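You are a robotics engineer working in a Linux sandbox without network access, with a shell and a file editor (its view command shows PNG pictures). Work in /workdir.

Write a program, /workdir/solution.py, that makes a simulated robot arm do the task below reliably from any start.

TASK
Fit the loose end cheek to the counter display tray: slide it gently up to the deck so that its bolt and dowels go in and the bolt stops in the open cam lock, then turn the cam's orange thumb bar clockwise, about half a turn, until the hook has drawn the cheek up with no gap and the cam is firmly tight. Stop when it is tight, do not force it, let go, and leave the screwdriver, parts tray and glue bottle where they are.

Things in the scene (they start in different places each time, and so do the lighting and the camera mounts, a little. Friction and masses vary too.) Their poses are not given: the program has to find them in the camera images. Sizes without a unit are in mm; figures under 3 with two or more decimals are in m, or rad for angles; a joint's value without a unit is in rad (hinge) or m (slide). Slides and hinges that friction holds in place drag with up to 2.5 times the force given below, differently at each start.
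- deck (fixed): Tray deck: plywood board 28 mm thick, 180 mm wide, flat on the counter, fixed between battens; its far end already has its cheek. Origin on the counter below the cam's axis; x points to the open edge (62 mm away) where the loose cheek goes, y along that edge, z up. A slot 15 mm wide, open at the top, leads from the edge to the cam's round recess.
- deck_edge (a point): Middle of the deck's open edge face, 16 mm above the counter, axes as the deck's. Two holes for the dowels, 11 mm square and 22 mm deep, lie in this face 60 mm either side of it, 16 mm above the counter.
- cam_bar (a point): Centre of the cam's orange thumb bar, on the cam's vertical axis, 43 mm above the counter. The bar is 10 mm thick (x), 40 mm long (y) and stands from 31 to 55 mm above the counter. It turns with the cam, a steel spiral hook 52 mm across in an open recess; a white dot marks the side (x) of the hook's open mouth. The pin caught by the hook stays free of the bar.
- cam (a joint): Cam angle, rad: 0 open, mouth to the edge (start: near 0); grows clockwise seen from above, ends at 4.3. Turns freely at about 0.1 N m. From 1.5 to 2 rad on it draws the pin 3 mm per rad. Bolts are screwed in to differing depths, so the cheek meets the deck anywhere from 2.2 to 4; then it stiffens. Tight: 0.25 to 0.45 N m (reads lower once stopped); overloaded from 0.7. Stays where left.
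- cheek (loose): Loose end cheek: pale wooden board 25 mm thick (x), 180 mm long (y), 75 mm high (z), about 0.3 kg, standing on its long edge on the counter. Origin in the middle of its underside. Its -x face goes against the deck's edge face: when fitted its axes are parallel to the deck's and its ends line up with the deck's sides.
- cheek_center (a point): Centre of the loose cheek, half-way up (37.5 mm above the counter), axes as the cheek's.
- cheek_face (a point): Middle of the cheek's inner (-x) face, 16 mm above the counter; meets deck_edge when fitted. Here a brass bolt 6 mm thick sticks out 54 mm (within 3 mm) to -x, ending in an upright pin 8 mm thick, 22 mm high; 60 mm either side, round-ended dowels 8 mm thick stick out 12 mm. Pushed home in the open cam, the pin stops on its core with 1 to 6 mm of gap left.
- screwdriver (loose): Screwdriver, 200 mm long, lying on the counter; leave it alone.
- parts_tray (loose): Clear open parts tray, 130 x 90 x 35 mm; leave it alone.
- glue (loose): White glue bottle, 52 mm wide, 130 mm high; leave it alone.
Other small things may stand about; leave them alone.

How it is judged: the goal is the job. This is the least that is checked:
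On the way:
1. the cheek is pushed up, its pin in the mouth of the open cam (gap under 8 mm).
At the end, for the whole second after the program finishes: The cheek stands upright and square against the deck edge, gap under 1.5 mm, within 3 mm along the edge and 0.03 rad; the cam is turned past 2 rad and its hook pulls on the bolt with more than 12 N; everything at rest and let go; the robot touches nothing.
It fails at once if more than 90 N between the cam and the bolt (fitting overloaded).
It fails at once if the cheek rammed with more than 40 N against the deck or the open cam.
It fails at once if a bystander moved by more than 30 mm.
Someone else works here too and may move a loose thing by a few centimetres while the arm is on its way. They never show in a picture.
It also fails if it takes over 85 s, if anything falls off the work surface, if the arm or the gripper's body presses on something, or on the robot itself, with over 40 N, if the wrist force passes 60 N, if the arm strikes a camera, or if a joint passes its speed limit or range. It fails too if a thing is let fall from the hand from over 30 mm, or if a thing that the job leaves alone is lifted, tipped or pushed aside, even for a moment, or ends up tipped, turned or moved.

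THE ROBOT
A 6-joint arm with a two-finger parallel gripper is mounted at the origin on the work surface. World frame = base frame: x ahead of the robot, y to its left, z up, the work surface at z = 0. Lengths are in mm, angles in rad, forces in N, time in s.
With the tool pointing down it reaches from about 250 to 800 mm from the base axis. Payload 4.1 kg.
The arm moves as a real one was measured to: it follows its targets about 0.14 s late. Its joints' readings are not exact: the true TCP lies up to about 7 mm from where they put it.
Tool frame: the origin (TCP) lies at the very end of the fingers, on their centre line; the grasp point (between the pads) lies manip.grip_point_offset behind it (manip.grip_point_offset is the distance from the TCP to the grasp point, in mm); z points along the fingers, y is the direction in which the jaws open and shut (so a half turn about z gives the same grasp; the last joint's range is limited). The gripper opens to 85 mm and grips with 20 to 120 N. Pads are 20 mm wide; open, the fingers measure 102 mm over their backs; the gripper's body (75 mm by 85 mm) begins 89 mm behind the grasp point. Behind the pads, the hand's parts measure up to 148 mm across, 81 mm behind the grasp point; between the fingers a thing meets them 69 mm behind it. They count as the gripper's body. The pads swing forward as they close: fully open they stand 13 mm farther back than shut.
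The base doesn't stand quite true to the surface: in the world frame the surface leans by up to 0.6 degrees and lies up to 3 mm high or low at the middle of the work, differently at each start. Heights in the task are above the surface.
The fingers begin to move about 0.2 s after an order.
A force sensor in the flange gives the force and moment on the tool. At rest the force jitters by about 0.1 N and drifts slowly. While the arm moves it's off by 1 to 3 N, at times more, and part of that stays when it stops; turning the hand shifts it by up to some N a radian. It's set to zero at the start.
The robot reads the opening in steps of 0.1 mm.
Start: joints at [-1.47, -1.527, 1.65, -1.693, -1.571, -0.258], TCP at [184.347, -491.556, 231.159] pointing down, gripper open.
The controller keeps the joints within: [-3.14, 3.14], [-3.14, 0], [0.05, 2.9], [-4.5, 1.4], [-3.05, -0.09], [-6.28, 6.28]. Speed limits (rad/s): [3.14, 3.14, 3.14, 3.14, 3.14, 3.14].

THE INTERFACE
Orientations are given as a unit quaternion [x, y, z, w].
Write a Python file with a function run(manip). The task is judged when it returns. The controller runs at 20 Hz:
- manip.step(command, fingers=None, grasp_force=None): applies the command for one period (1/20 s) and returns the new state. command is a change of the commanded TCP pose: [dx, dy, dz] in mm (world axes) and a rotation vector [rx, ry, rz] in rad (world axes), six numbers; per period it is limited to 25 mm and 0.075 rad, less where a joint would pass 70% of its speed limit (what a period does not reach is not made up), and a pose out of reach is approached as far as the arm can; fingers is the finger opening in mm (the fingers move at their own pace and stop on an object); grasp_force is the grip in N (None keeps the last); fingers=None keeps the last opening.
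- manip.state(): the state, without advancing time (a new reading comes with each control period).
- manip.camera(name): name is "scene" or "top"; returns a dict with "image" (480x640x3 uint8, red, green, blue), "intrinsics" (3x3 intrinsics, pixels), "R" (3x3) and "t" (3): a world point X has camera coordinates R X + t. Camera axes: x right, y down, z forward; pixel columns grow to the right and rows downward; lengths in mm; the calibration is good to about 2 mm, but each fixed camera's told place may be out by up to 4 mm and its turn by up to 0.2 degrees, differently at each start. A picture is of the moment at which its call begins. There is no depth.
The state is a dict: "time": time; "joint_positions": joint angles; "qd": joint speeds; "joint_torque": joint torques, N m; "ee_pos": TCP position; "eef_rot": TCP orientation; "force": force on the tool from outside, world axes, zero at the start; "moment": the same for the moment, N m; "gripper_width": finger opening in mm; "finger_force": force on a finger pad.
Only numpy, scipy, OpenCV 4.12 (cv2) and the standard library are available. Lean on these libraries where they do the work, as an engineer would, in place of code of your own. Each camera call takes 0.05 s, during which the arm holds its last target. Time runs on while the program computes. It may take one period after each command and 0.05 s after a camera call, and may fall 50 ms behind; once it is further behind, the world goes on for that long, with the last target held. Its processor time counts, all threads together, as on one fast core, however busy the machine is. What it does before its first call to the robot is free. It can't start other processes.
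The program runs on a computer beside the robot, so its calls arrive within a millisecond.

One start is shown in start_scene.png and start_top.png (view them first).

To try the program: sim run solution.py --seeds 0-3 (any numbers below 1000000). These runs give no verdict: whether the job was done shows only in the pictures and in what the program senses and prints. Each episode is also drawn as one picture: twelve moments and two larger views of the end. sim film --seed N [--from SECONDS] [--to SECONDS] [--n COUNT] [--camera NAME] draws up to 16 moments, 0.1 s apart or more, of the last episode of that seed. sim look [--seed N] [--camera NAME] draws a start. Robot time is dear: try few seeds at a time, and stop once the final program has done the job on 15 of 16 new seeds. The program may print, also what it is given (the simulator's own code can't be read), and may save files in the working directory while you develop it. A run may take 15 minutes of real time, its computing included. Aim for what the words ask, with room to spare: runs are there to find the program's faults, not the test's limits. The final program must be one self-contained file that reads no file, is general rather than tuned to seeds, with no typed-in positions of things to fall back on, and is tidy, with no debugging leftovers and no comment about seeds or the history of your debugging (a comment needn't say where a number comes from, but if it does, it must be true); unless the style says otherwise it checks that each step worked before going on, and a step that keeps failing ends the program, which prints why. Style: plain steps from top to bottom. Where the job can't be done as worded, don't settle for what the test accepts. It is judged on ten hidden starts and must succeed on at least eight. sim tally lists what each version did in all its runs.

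View /workdir/start_scene.png

View /workdir/start_top.png

```bash
cd /workdir; ls -la; sim --help; nproc; python3 -V
```

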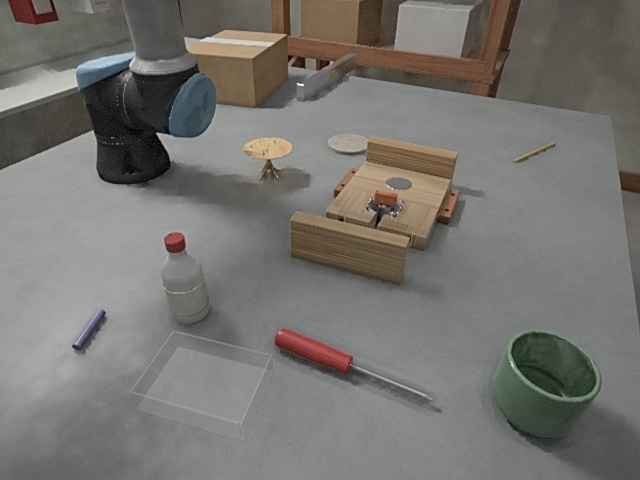

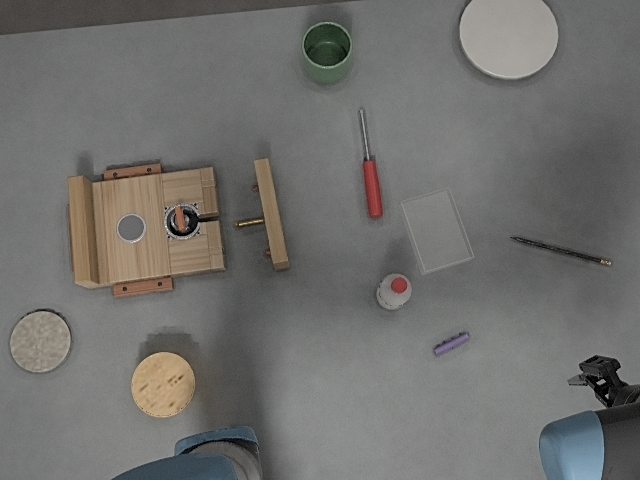

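```text
total 792
drwxr-xr-x  3 agent agent   4096 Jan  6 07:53 .
drwxr-xr-x 23 root  root    4096 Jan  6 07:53 ..
drwxr-xr-x  2 agent agent   4096 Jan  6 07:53 pics
-rw-r--r--  1 agent agent 409514 Jan  1  1970 start_scene.png
-rw-r--r--  1 agent agent 385213 Jan  1  1970 start_top.png
usage: sim [-h] {run,look,film,tally} ...

positional arguments:
  {run,look,film,tally}

options:
  -h, --help            show this help message and exit
4
Python 3.13.15
```

```bash
cd /workdir; sim run --help; sim look --help; sim film --help; sim tally; ls pics
cat > cap.py <<'E'
import numpy as np, cv2, pickle, time, os
def run(manip):
    s=manip.state(); print(s, manip.grip_point_offset)
    d={}
    for n in ("top","scene"):
        d[n]=[manip.camera(n) for _ in range(4)]
        c=d[n][0]
        print(n,c['intrinsics'],c['R'],c['t'],-np.array(c['R']).T@c['t'])
    os.makedirs('data',exist_ok=True)
    k=len(os.listdir('data'))
    pickle.dump(d,open(f'data/{time.time_ns()}.pkl','wb'))
    print([a for a in dir(manip) if not a.startswith('_')])
E
sim run cap.py --seeds 0-1; ls data pics
```

```text
usage: sim run [-h] [--seeds SEEDS] [--film] program

positional arguments:
  program

options:
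  -h, --help     show this help message and exit
  --seeds SEEDS
  --film
usage: sim look [-h] [--seed SEED] [--camera CAMERA]

options:
  -h, --help       show this help message and exit
  --seed SEED
  --camera CAMERA
usage: sim film [-h] [--seed SEED] [--from START] [--to STOP] [--n N]
                [--camera CAMERA]

options:
  -h, --help       show this help message and exit
  --seed SEED
  --from START
  --to STOP
  --n N
  --camera CAMERA
no runs yet
seed 0: ran (1.7 s)
  peaks (forces smoothed over 0.04 s; joint_speed as a share of its limit): {'wrist_N': 0.02, 'joint_speed': 0.0}
  printed:
    {'time': 0.0, 'joint_positions': array([-1.470108, -1.527096,  1.649604, -1.6932  , -1.5708  , -0.258108]), 'qd': array([ 1.22906924e-03, -7.00218392e-04, -2.56958297e-03, -9.63917239e-04,
           -2.17644651e-03,  4.75336529e-05]), 'joint_torque': array([-7.85043430e-02, -2.44742211e+01, -2.30190900e+01, -2.56508498e+00,
           -7.99882455e-03,  7.71240401e-03]), 'ee_pos': array([ 184.34292927, -491.5564028 ,  231.15471583]), 'eef_rot': array([ 8.21932923e-01, -5.69584293e-01, -3.52674386e-05, -3.84785774e-05]), 'force': array([0., 0., 0.]), 'moment': array([-3.22737536e-05, -4.54102024e-04,  2.74691037e-04]), 'finger_force': 0.0, 'gripper_width': 85.405} 18.8
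    top [[698.10394921   0.         317.47712106]
     [  0.         698.10394921 232.67077995]
     [  0.           0.           1.        ]] [[-0.02282991 -0.9997098  -0.00768841]
     [-0.97433451  0.02397178 -0.22382495]
     [ 0.2239443   0.00238118 -0.97459904]] [-143.93943439  516.54632881 1085.71188135] [ 256.86380449 -158.86547592 1172.64304304]
    scene [[428.76581666   0.         312.42460078]
     [  0.         428.76581666 232.79622248]
     [  0.           0.           1.        ]] [[ 0.87955412  0.47578944  0.00299251]
     [ 0.31874572 -0.58454707 -0.74612726]
     [-0.35325021  0.65721316 -0.66579663]] [-374.12513786 -205.37265652  948.57740331] [ 729.61012965 -565.46274789  479.44507126]
    ['PlanningError', 'camera', 'grip_point_offset', 'state', 'step']
seed 1: ran (1.7 s)
  peaks (forces smoothed over 0.04 s; joint_speed as a share of its limit): {'wrist_N': 0.02, 'joint_speed': 0.0}
  printed:
    {'time': 0.0, 'joint_positions': array([-1.470096, -1.527096,  1.649604, -1.6932  , -1.5708  , -0.258096]), 'qd': array([-4.29030036e-05,  4.49000298e-04, -1.74732952e-03, -2.07919524e-04,
            3.32400549e-03,  1.87688222e-03]), 'joint_torque': array([ 2.26416943e-01, -2.47166409e+01, -2.29877106e+01, -2.55329119e+00,
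            2.78735675e-02,  1.80149928e-02]), 'ee_pos': array([ 184.34882793, -491.55419065,  231.15471583]), 'eef_rot': array([ 8.21932923e-01, -5.69584293e-01, -3.52679003e-05, -3.84781542e-05]), 'force': array([0., 0., 0.]), 'moment': array([0.0052633 , 0.00350866, 0.00198327]), 'finger_force': 0.0, 'gripper_width': 85.405} 18.8
    top [[698.10394921   0.         317.47712106]
     [  0.         698.10394921 232.67077995]
     [  0.           0.           1.        ]] [[-0.03912355 -0.99921294 -0.00654573]
     [-0.97416146  0.0395993  -0.22235411]
     [ 0.22243831 -0.00232268 -0.974944  ]] [-124.44296884  515.57177801 1109.28588816] [ 250.63382852 -142.18478347 1195.3165538 ]
    scene [[428.76581666   0.         312.42460078]
     [  0.         428.76581666 232.79622248]
     [  0.           0.           1.        ]] [[ 0.88795635  0.45992141 -0.00241048]
     [ 0.28014737 -0.54501376 -0.79023886]
     [-0.36476152  0.70102232 -0.6127942 ]] [-382.1674778  -176.21056727  950.79708464] [ 735.52715709 -586.80015936  442.47329344]
    ['PlanningError', 'camera', 'grip_point_offset', 'state', 'step']
2 run
data:
1799222069875321339.pkl
1799222069912763756.pkl

pics:
```

```bash
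cd /workdir; sed -i '/print/d' cap.py; sed -i 's/^def run(manip):/def run(manip):\n    manip.state()/' cap.py; cat cap.py; sim run cap.py --seeds 2-11 | grep -c ran; ls data pics; 
cat > mont.py <<'E'
import pickle,glob,cv2,numpy as np
fs=sorted(glob.glob('data/*.pkl'))
for n in ('top','scene'):
    ims=[pickle.load(open(f,'rb'))[n][0]['image'][:,:,::-1] for f in fs]
    cv2.imwrite(f'm_{n}.png',np.vstack([np.hstack(ims[i:i+3]) for i in range(0,12,3)]))
E
python3 mont.py
```

View /workdir/m_top.png

View /workdir/m_scene.png

```text
import numpy as np, cv2, pickle, time, os
def run(manip):
    manip.state()
    d={}
    for n in ("top","scene"):
        d[n]=[manip.camera(n) for _ in range(4)]
        c=d[n][0]
    os.makedirs('data',exist_ok=True)
    k=len(os.listdir('data'))
    pickle.dump(d,open(f'data/{time.time_ns()}.pkl','wb'))
10
data:
1799222069875321339.pkl
1799222069912763756.pkl
1799222085073598720.pkl
1799222085167296927.pkl
1799222085183398958.pkl
1799222085231341143.pkl
1799222090449272945.pkl
1799222090553659029.pkl
1799222090903680320.pkl
1799222090924828645.pkl
1799222094677584279.pkl
1799222094801917658.pkl

pics:
```

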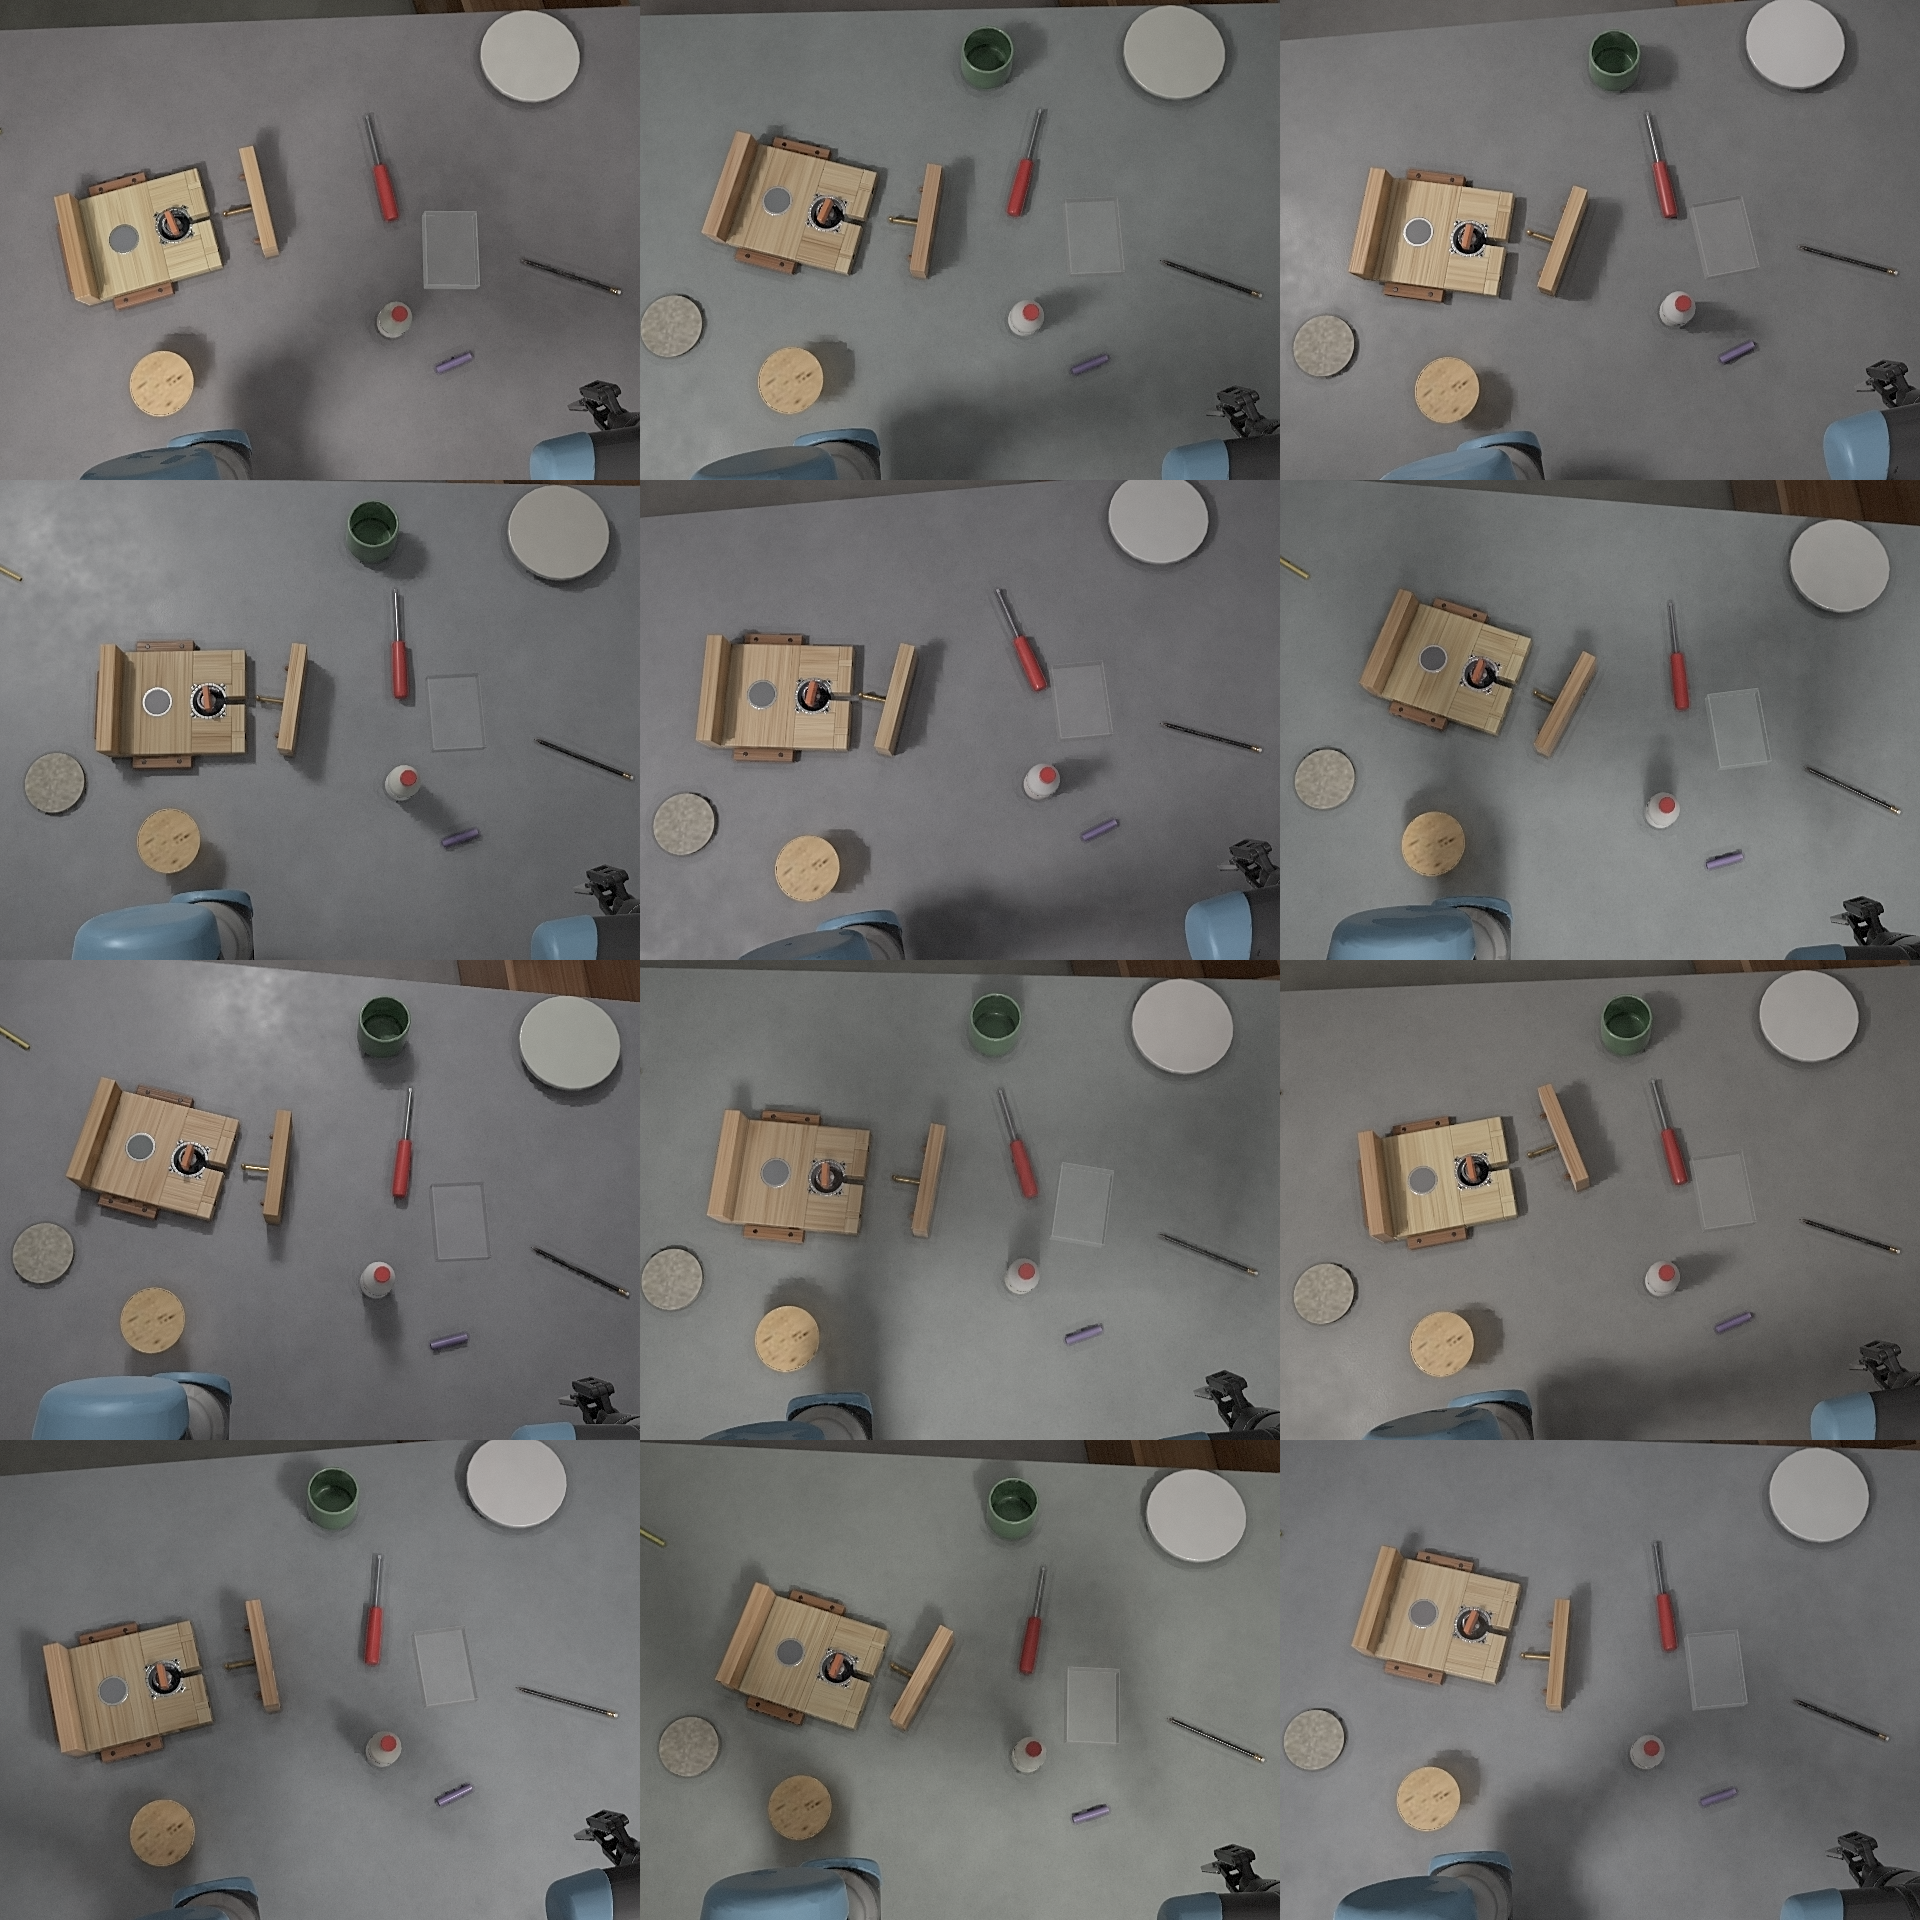

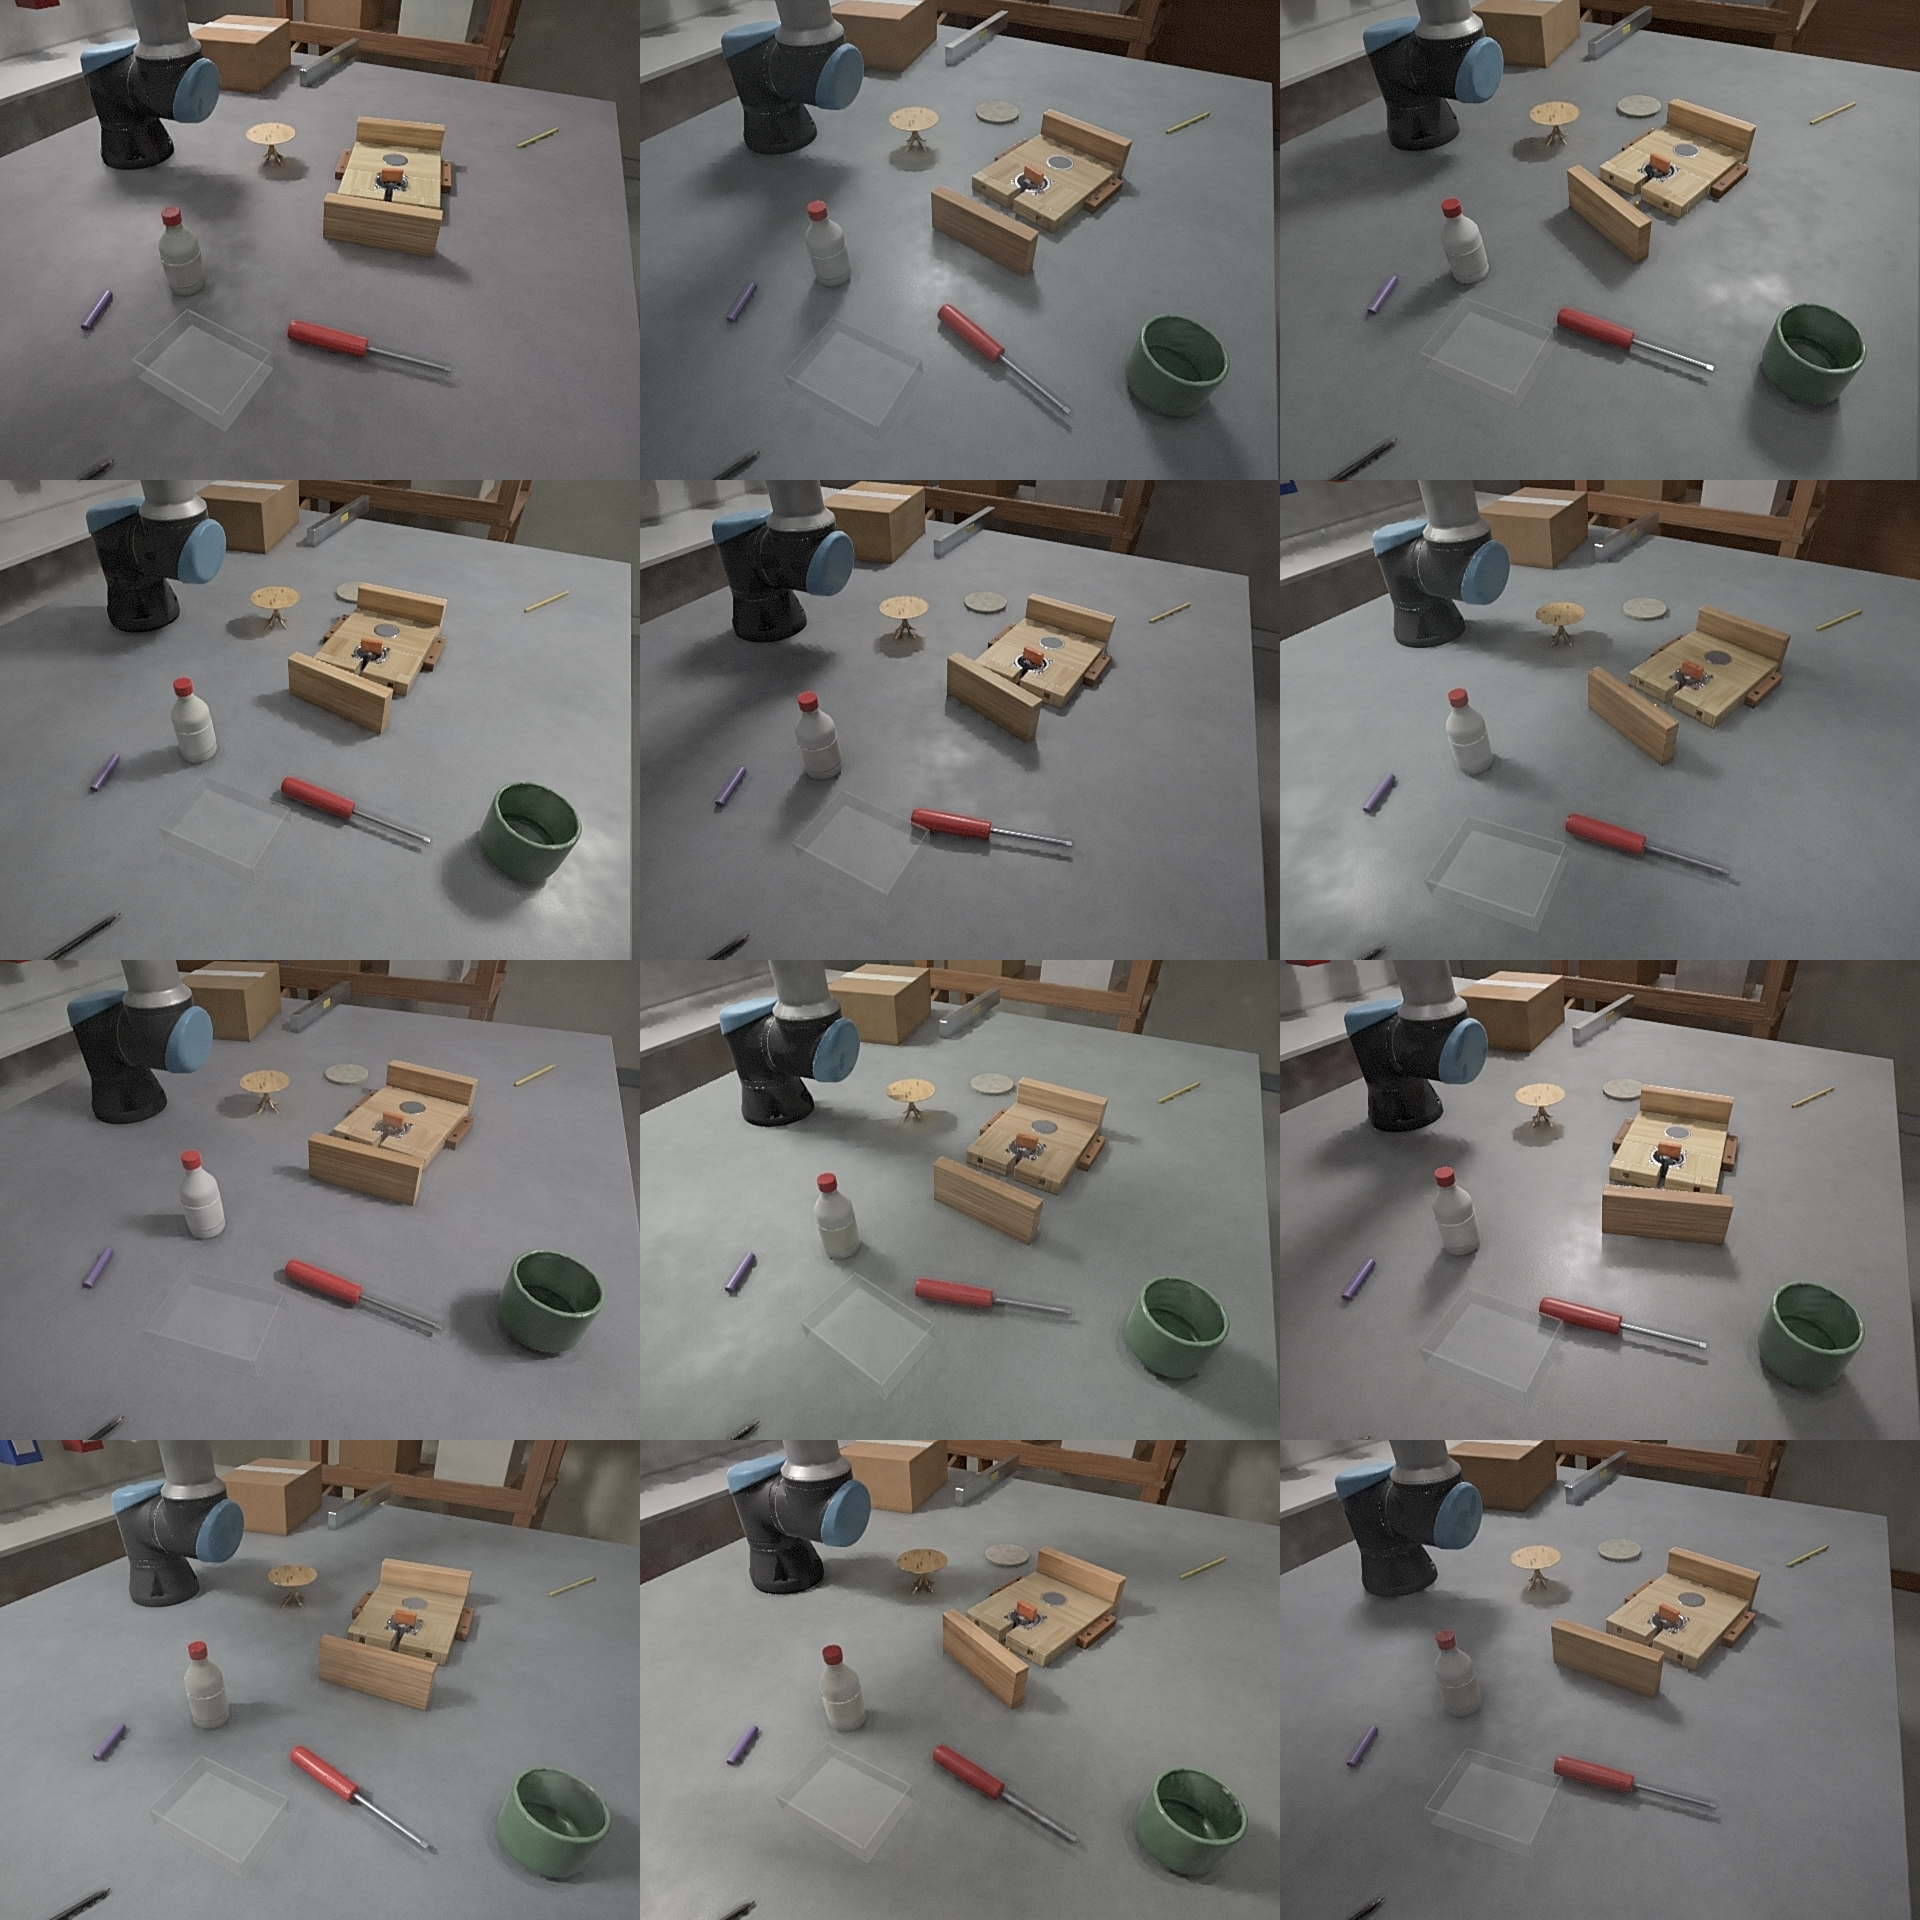

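```bash
cd /workdir; cat > zoom.py <<'E'
import pickle,glob,cv2,numpy as np
fs=sorted(glob.glob('data/*.pkl'))
out=[]
for i in (1,6):
    d=pickle.load(open(fs[i],'rb'))
    a=np.mean([c['image'] for c in d['top']],0)[:,:,::-1].astype(np.uint8)[100:320,50:320]
    b=np.mean([c['image'] for c in d['scene']],0)[:,:,::-1].astype(np.uint8)[80:300,250:520]
    out.append(cv2.resize(np.hstack([a,b]),None,fx=3.6,fy=3.6,interpolation=cv2.INTER_CUBIC))
    print(np.std([c['image'] for c in d['top']],0).mean())
cv2.imwrite('z.png',np.vstack(out))
E
python3 zoom.py
```

View /workdir/z.png

```text
1.5611946837276223
1.5296553231517085
```

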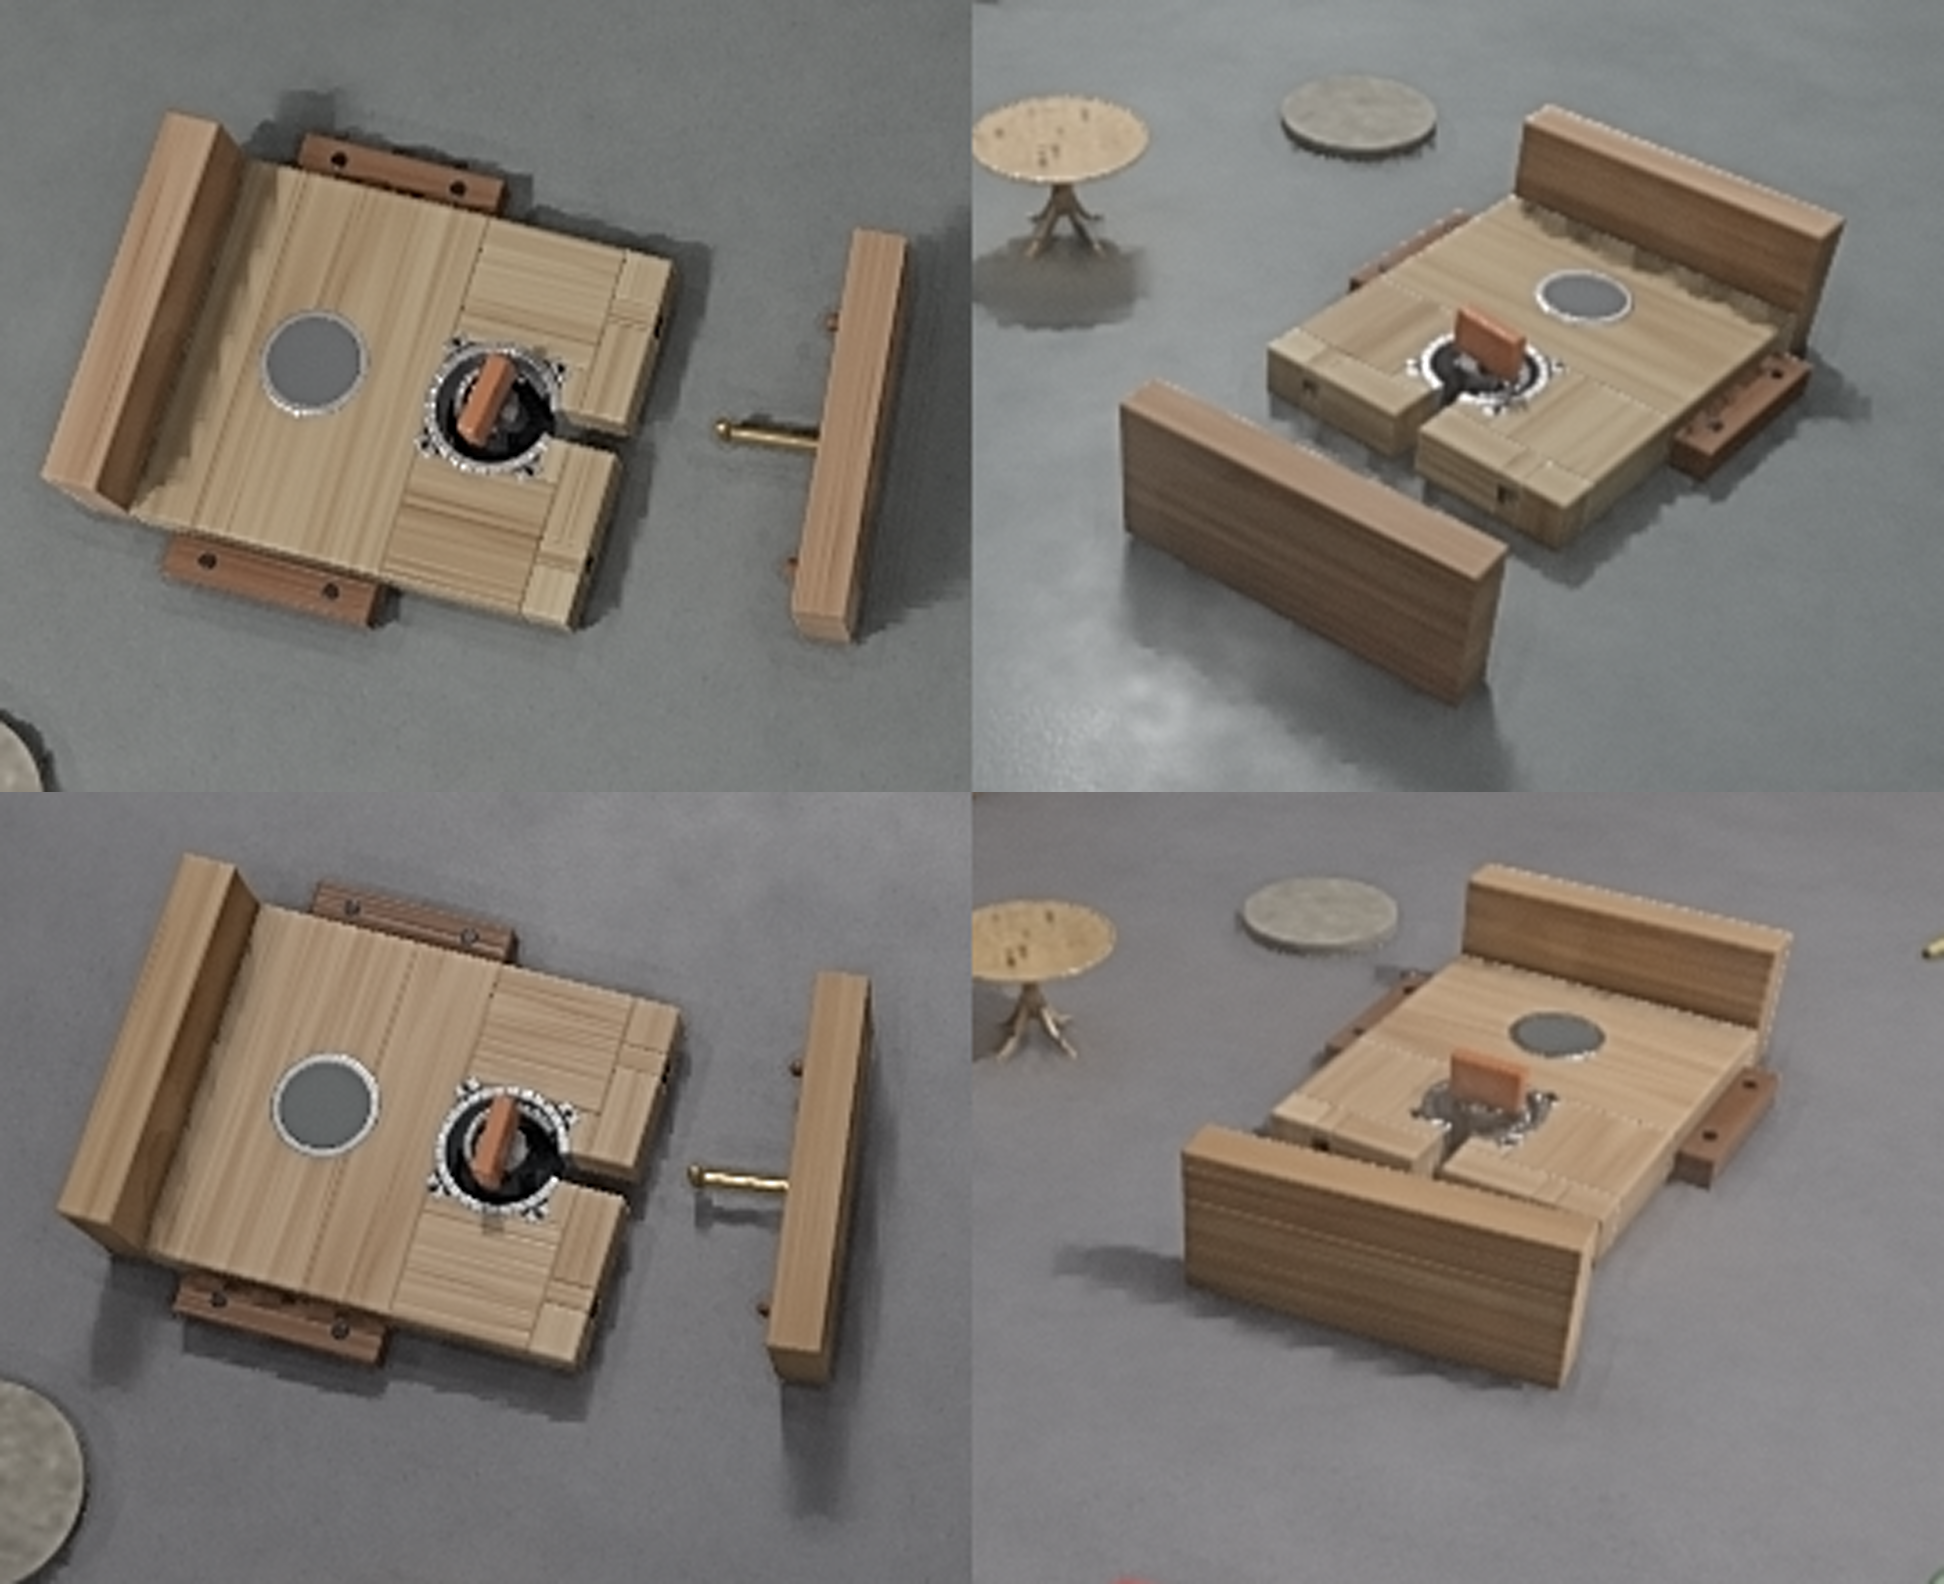

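```bash
cd /workdir; cat > rect.py <<'E'
import pickle,glob,cv2,numpy as np
fs=sorted(glob.glob('data/*.pkl'))
out=[]
for i in (0,7,9):
    d=pickle.load(open(fs[i],'rb'))
    row=[]
    for n,sl in (('top',np.s_[100:330,30:320]),('scene',np.s_[70:300,240:530])):
        a=np.mean([c['image'] for c in d[n]],0)[sl]
        ch=a[...,0]-a[...,2]
        nm=ch/(a.sum(2)/3+10)
        row+= [np.clip(ch*2.5+50,0,255),np.clip(nm*300+60,0,255)]
        if n=='top': print(np.round(ch[100,190:250]).astype(int), np.round(a[100,190:250].mean(1)).astype(int),sep='\n')
    out.append(np.hstack(row))
cv2.imwrite('z.png',cv2.resize(np.vstack(out).astype(np.uint8),None,fx=1.7,fy=1.7,interpolation=cv2.INTER_NEAREST))
E
python3 rect.py
```

View /workdir/z.png

```text
[ 5  6  5  5  6  5  6  5  6  5  5  5  5  6  6  6  6  6  6  6  6  6  6  6
  6  6  6  8 13 21 32 44 53 59 62 64 64 65 65 65 64 64 64 60 54 44 32 20
 12  8  6  5  5  5  5  5  5  5  5  5]
[122 124 124 121 124 122 126 125 126 123 122 122 122 116 117 117 115 114
 116 115 112 107 109 114 112 107 111 114 109 103  98 174 172 165 161 154
 156 153 157 152 154 154 148 149 156 144  69  60  68  67  72  72  71  75
  75  75  73  75  77  78]
[41 41 40 39 37 33 28 22 16 10  7  5  4  4  4  3  3  3  3  3  3  3  3  3
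  3  2  3  3  3  3  2  2  2  2  2  2  2  3  2  2  3  2  2  2  2  3  3  2
  2  2  2  2  3  3  4  3  3  3  3  4]
[96 96 96 98 99 90 66 64 59 60 68 77 73 76 79 81 82 88 89 92 91 90 93 93
 92 93 93 94 98 89 87 91 92 90 90 93 92 93 93 93 92 92 93 95 95 92 94 93
 94 93 93 94 93 89 90 88 88 85 84 82]
[-2 -1 -1 -1 -1 -1 -1  0 -1  0  0  0  0  0  0  0  0  0  0  0  0  0  0  0
  0  1  1  2  3  6 13 22 33 42 48 52 53 54 54 53 53 53 53 52 51 47 40 30
 20 12  6  3  2  2  2  2  2  1  1  1]
[ 97  96  90  89  92  89  87  88  86  85  82  82  80  82  81  78  79  82
  82  81  79  79  76  76  67  66  65  62  60  60  59  55 120 130 126 116
 112 108 112  99 120 130 123 121 123 120 115 127  77  78  92  96  96  95
  91 100  99  96 100 101]
```

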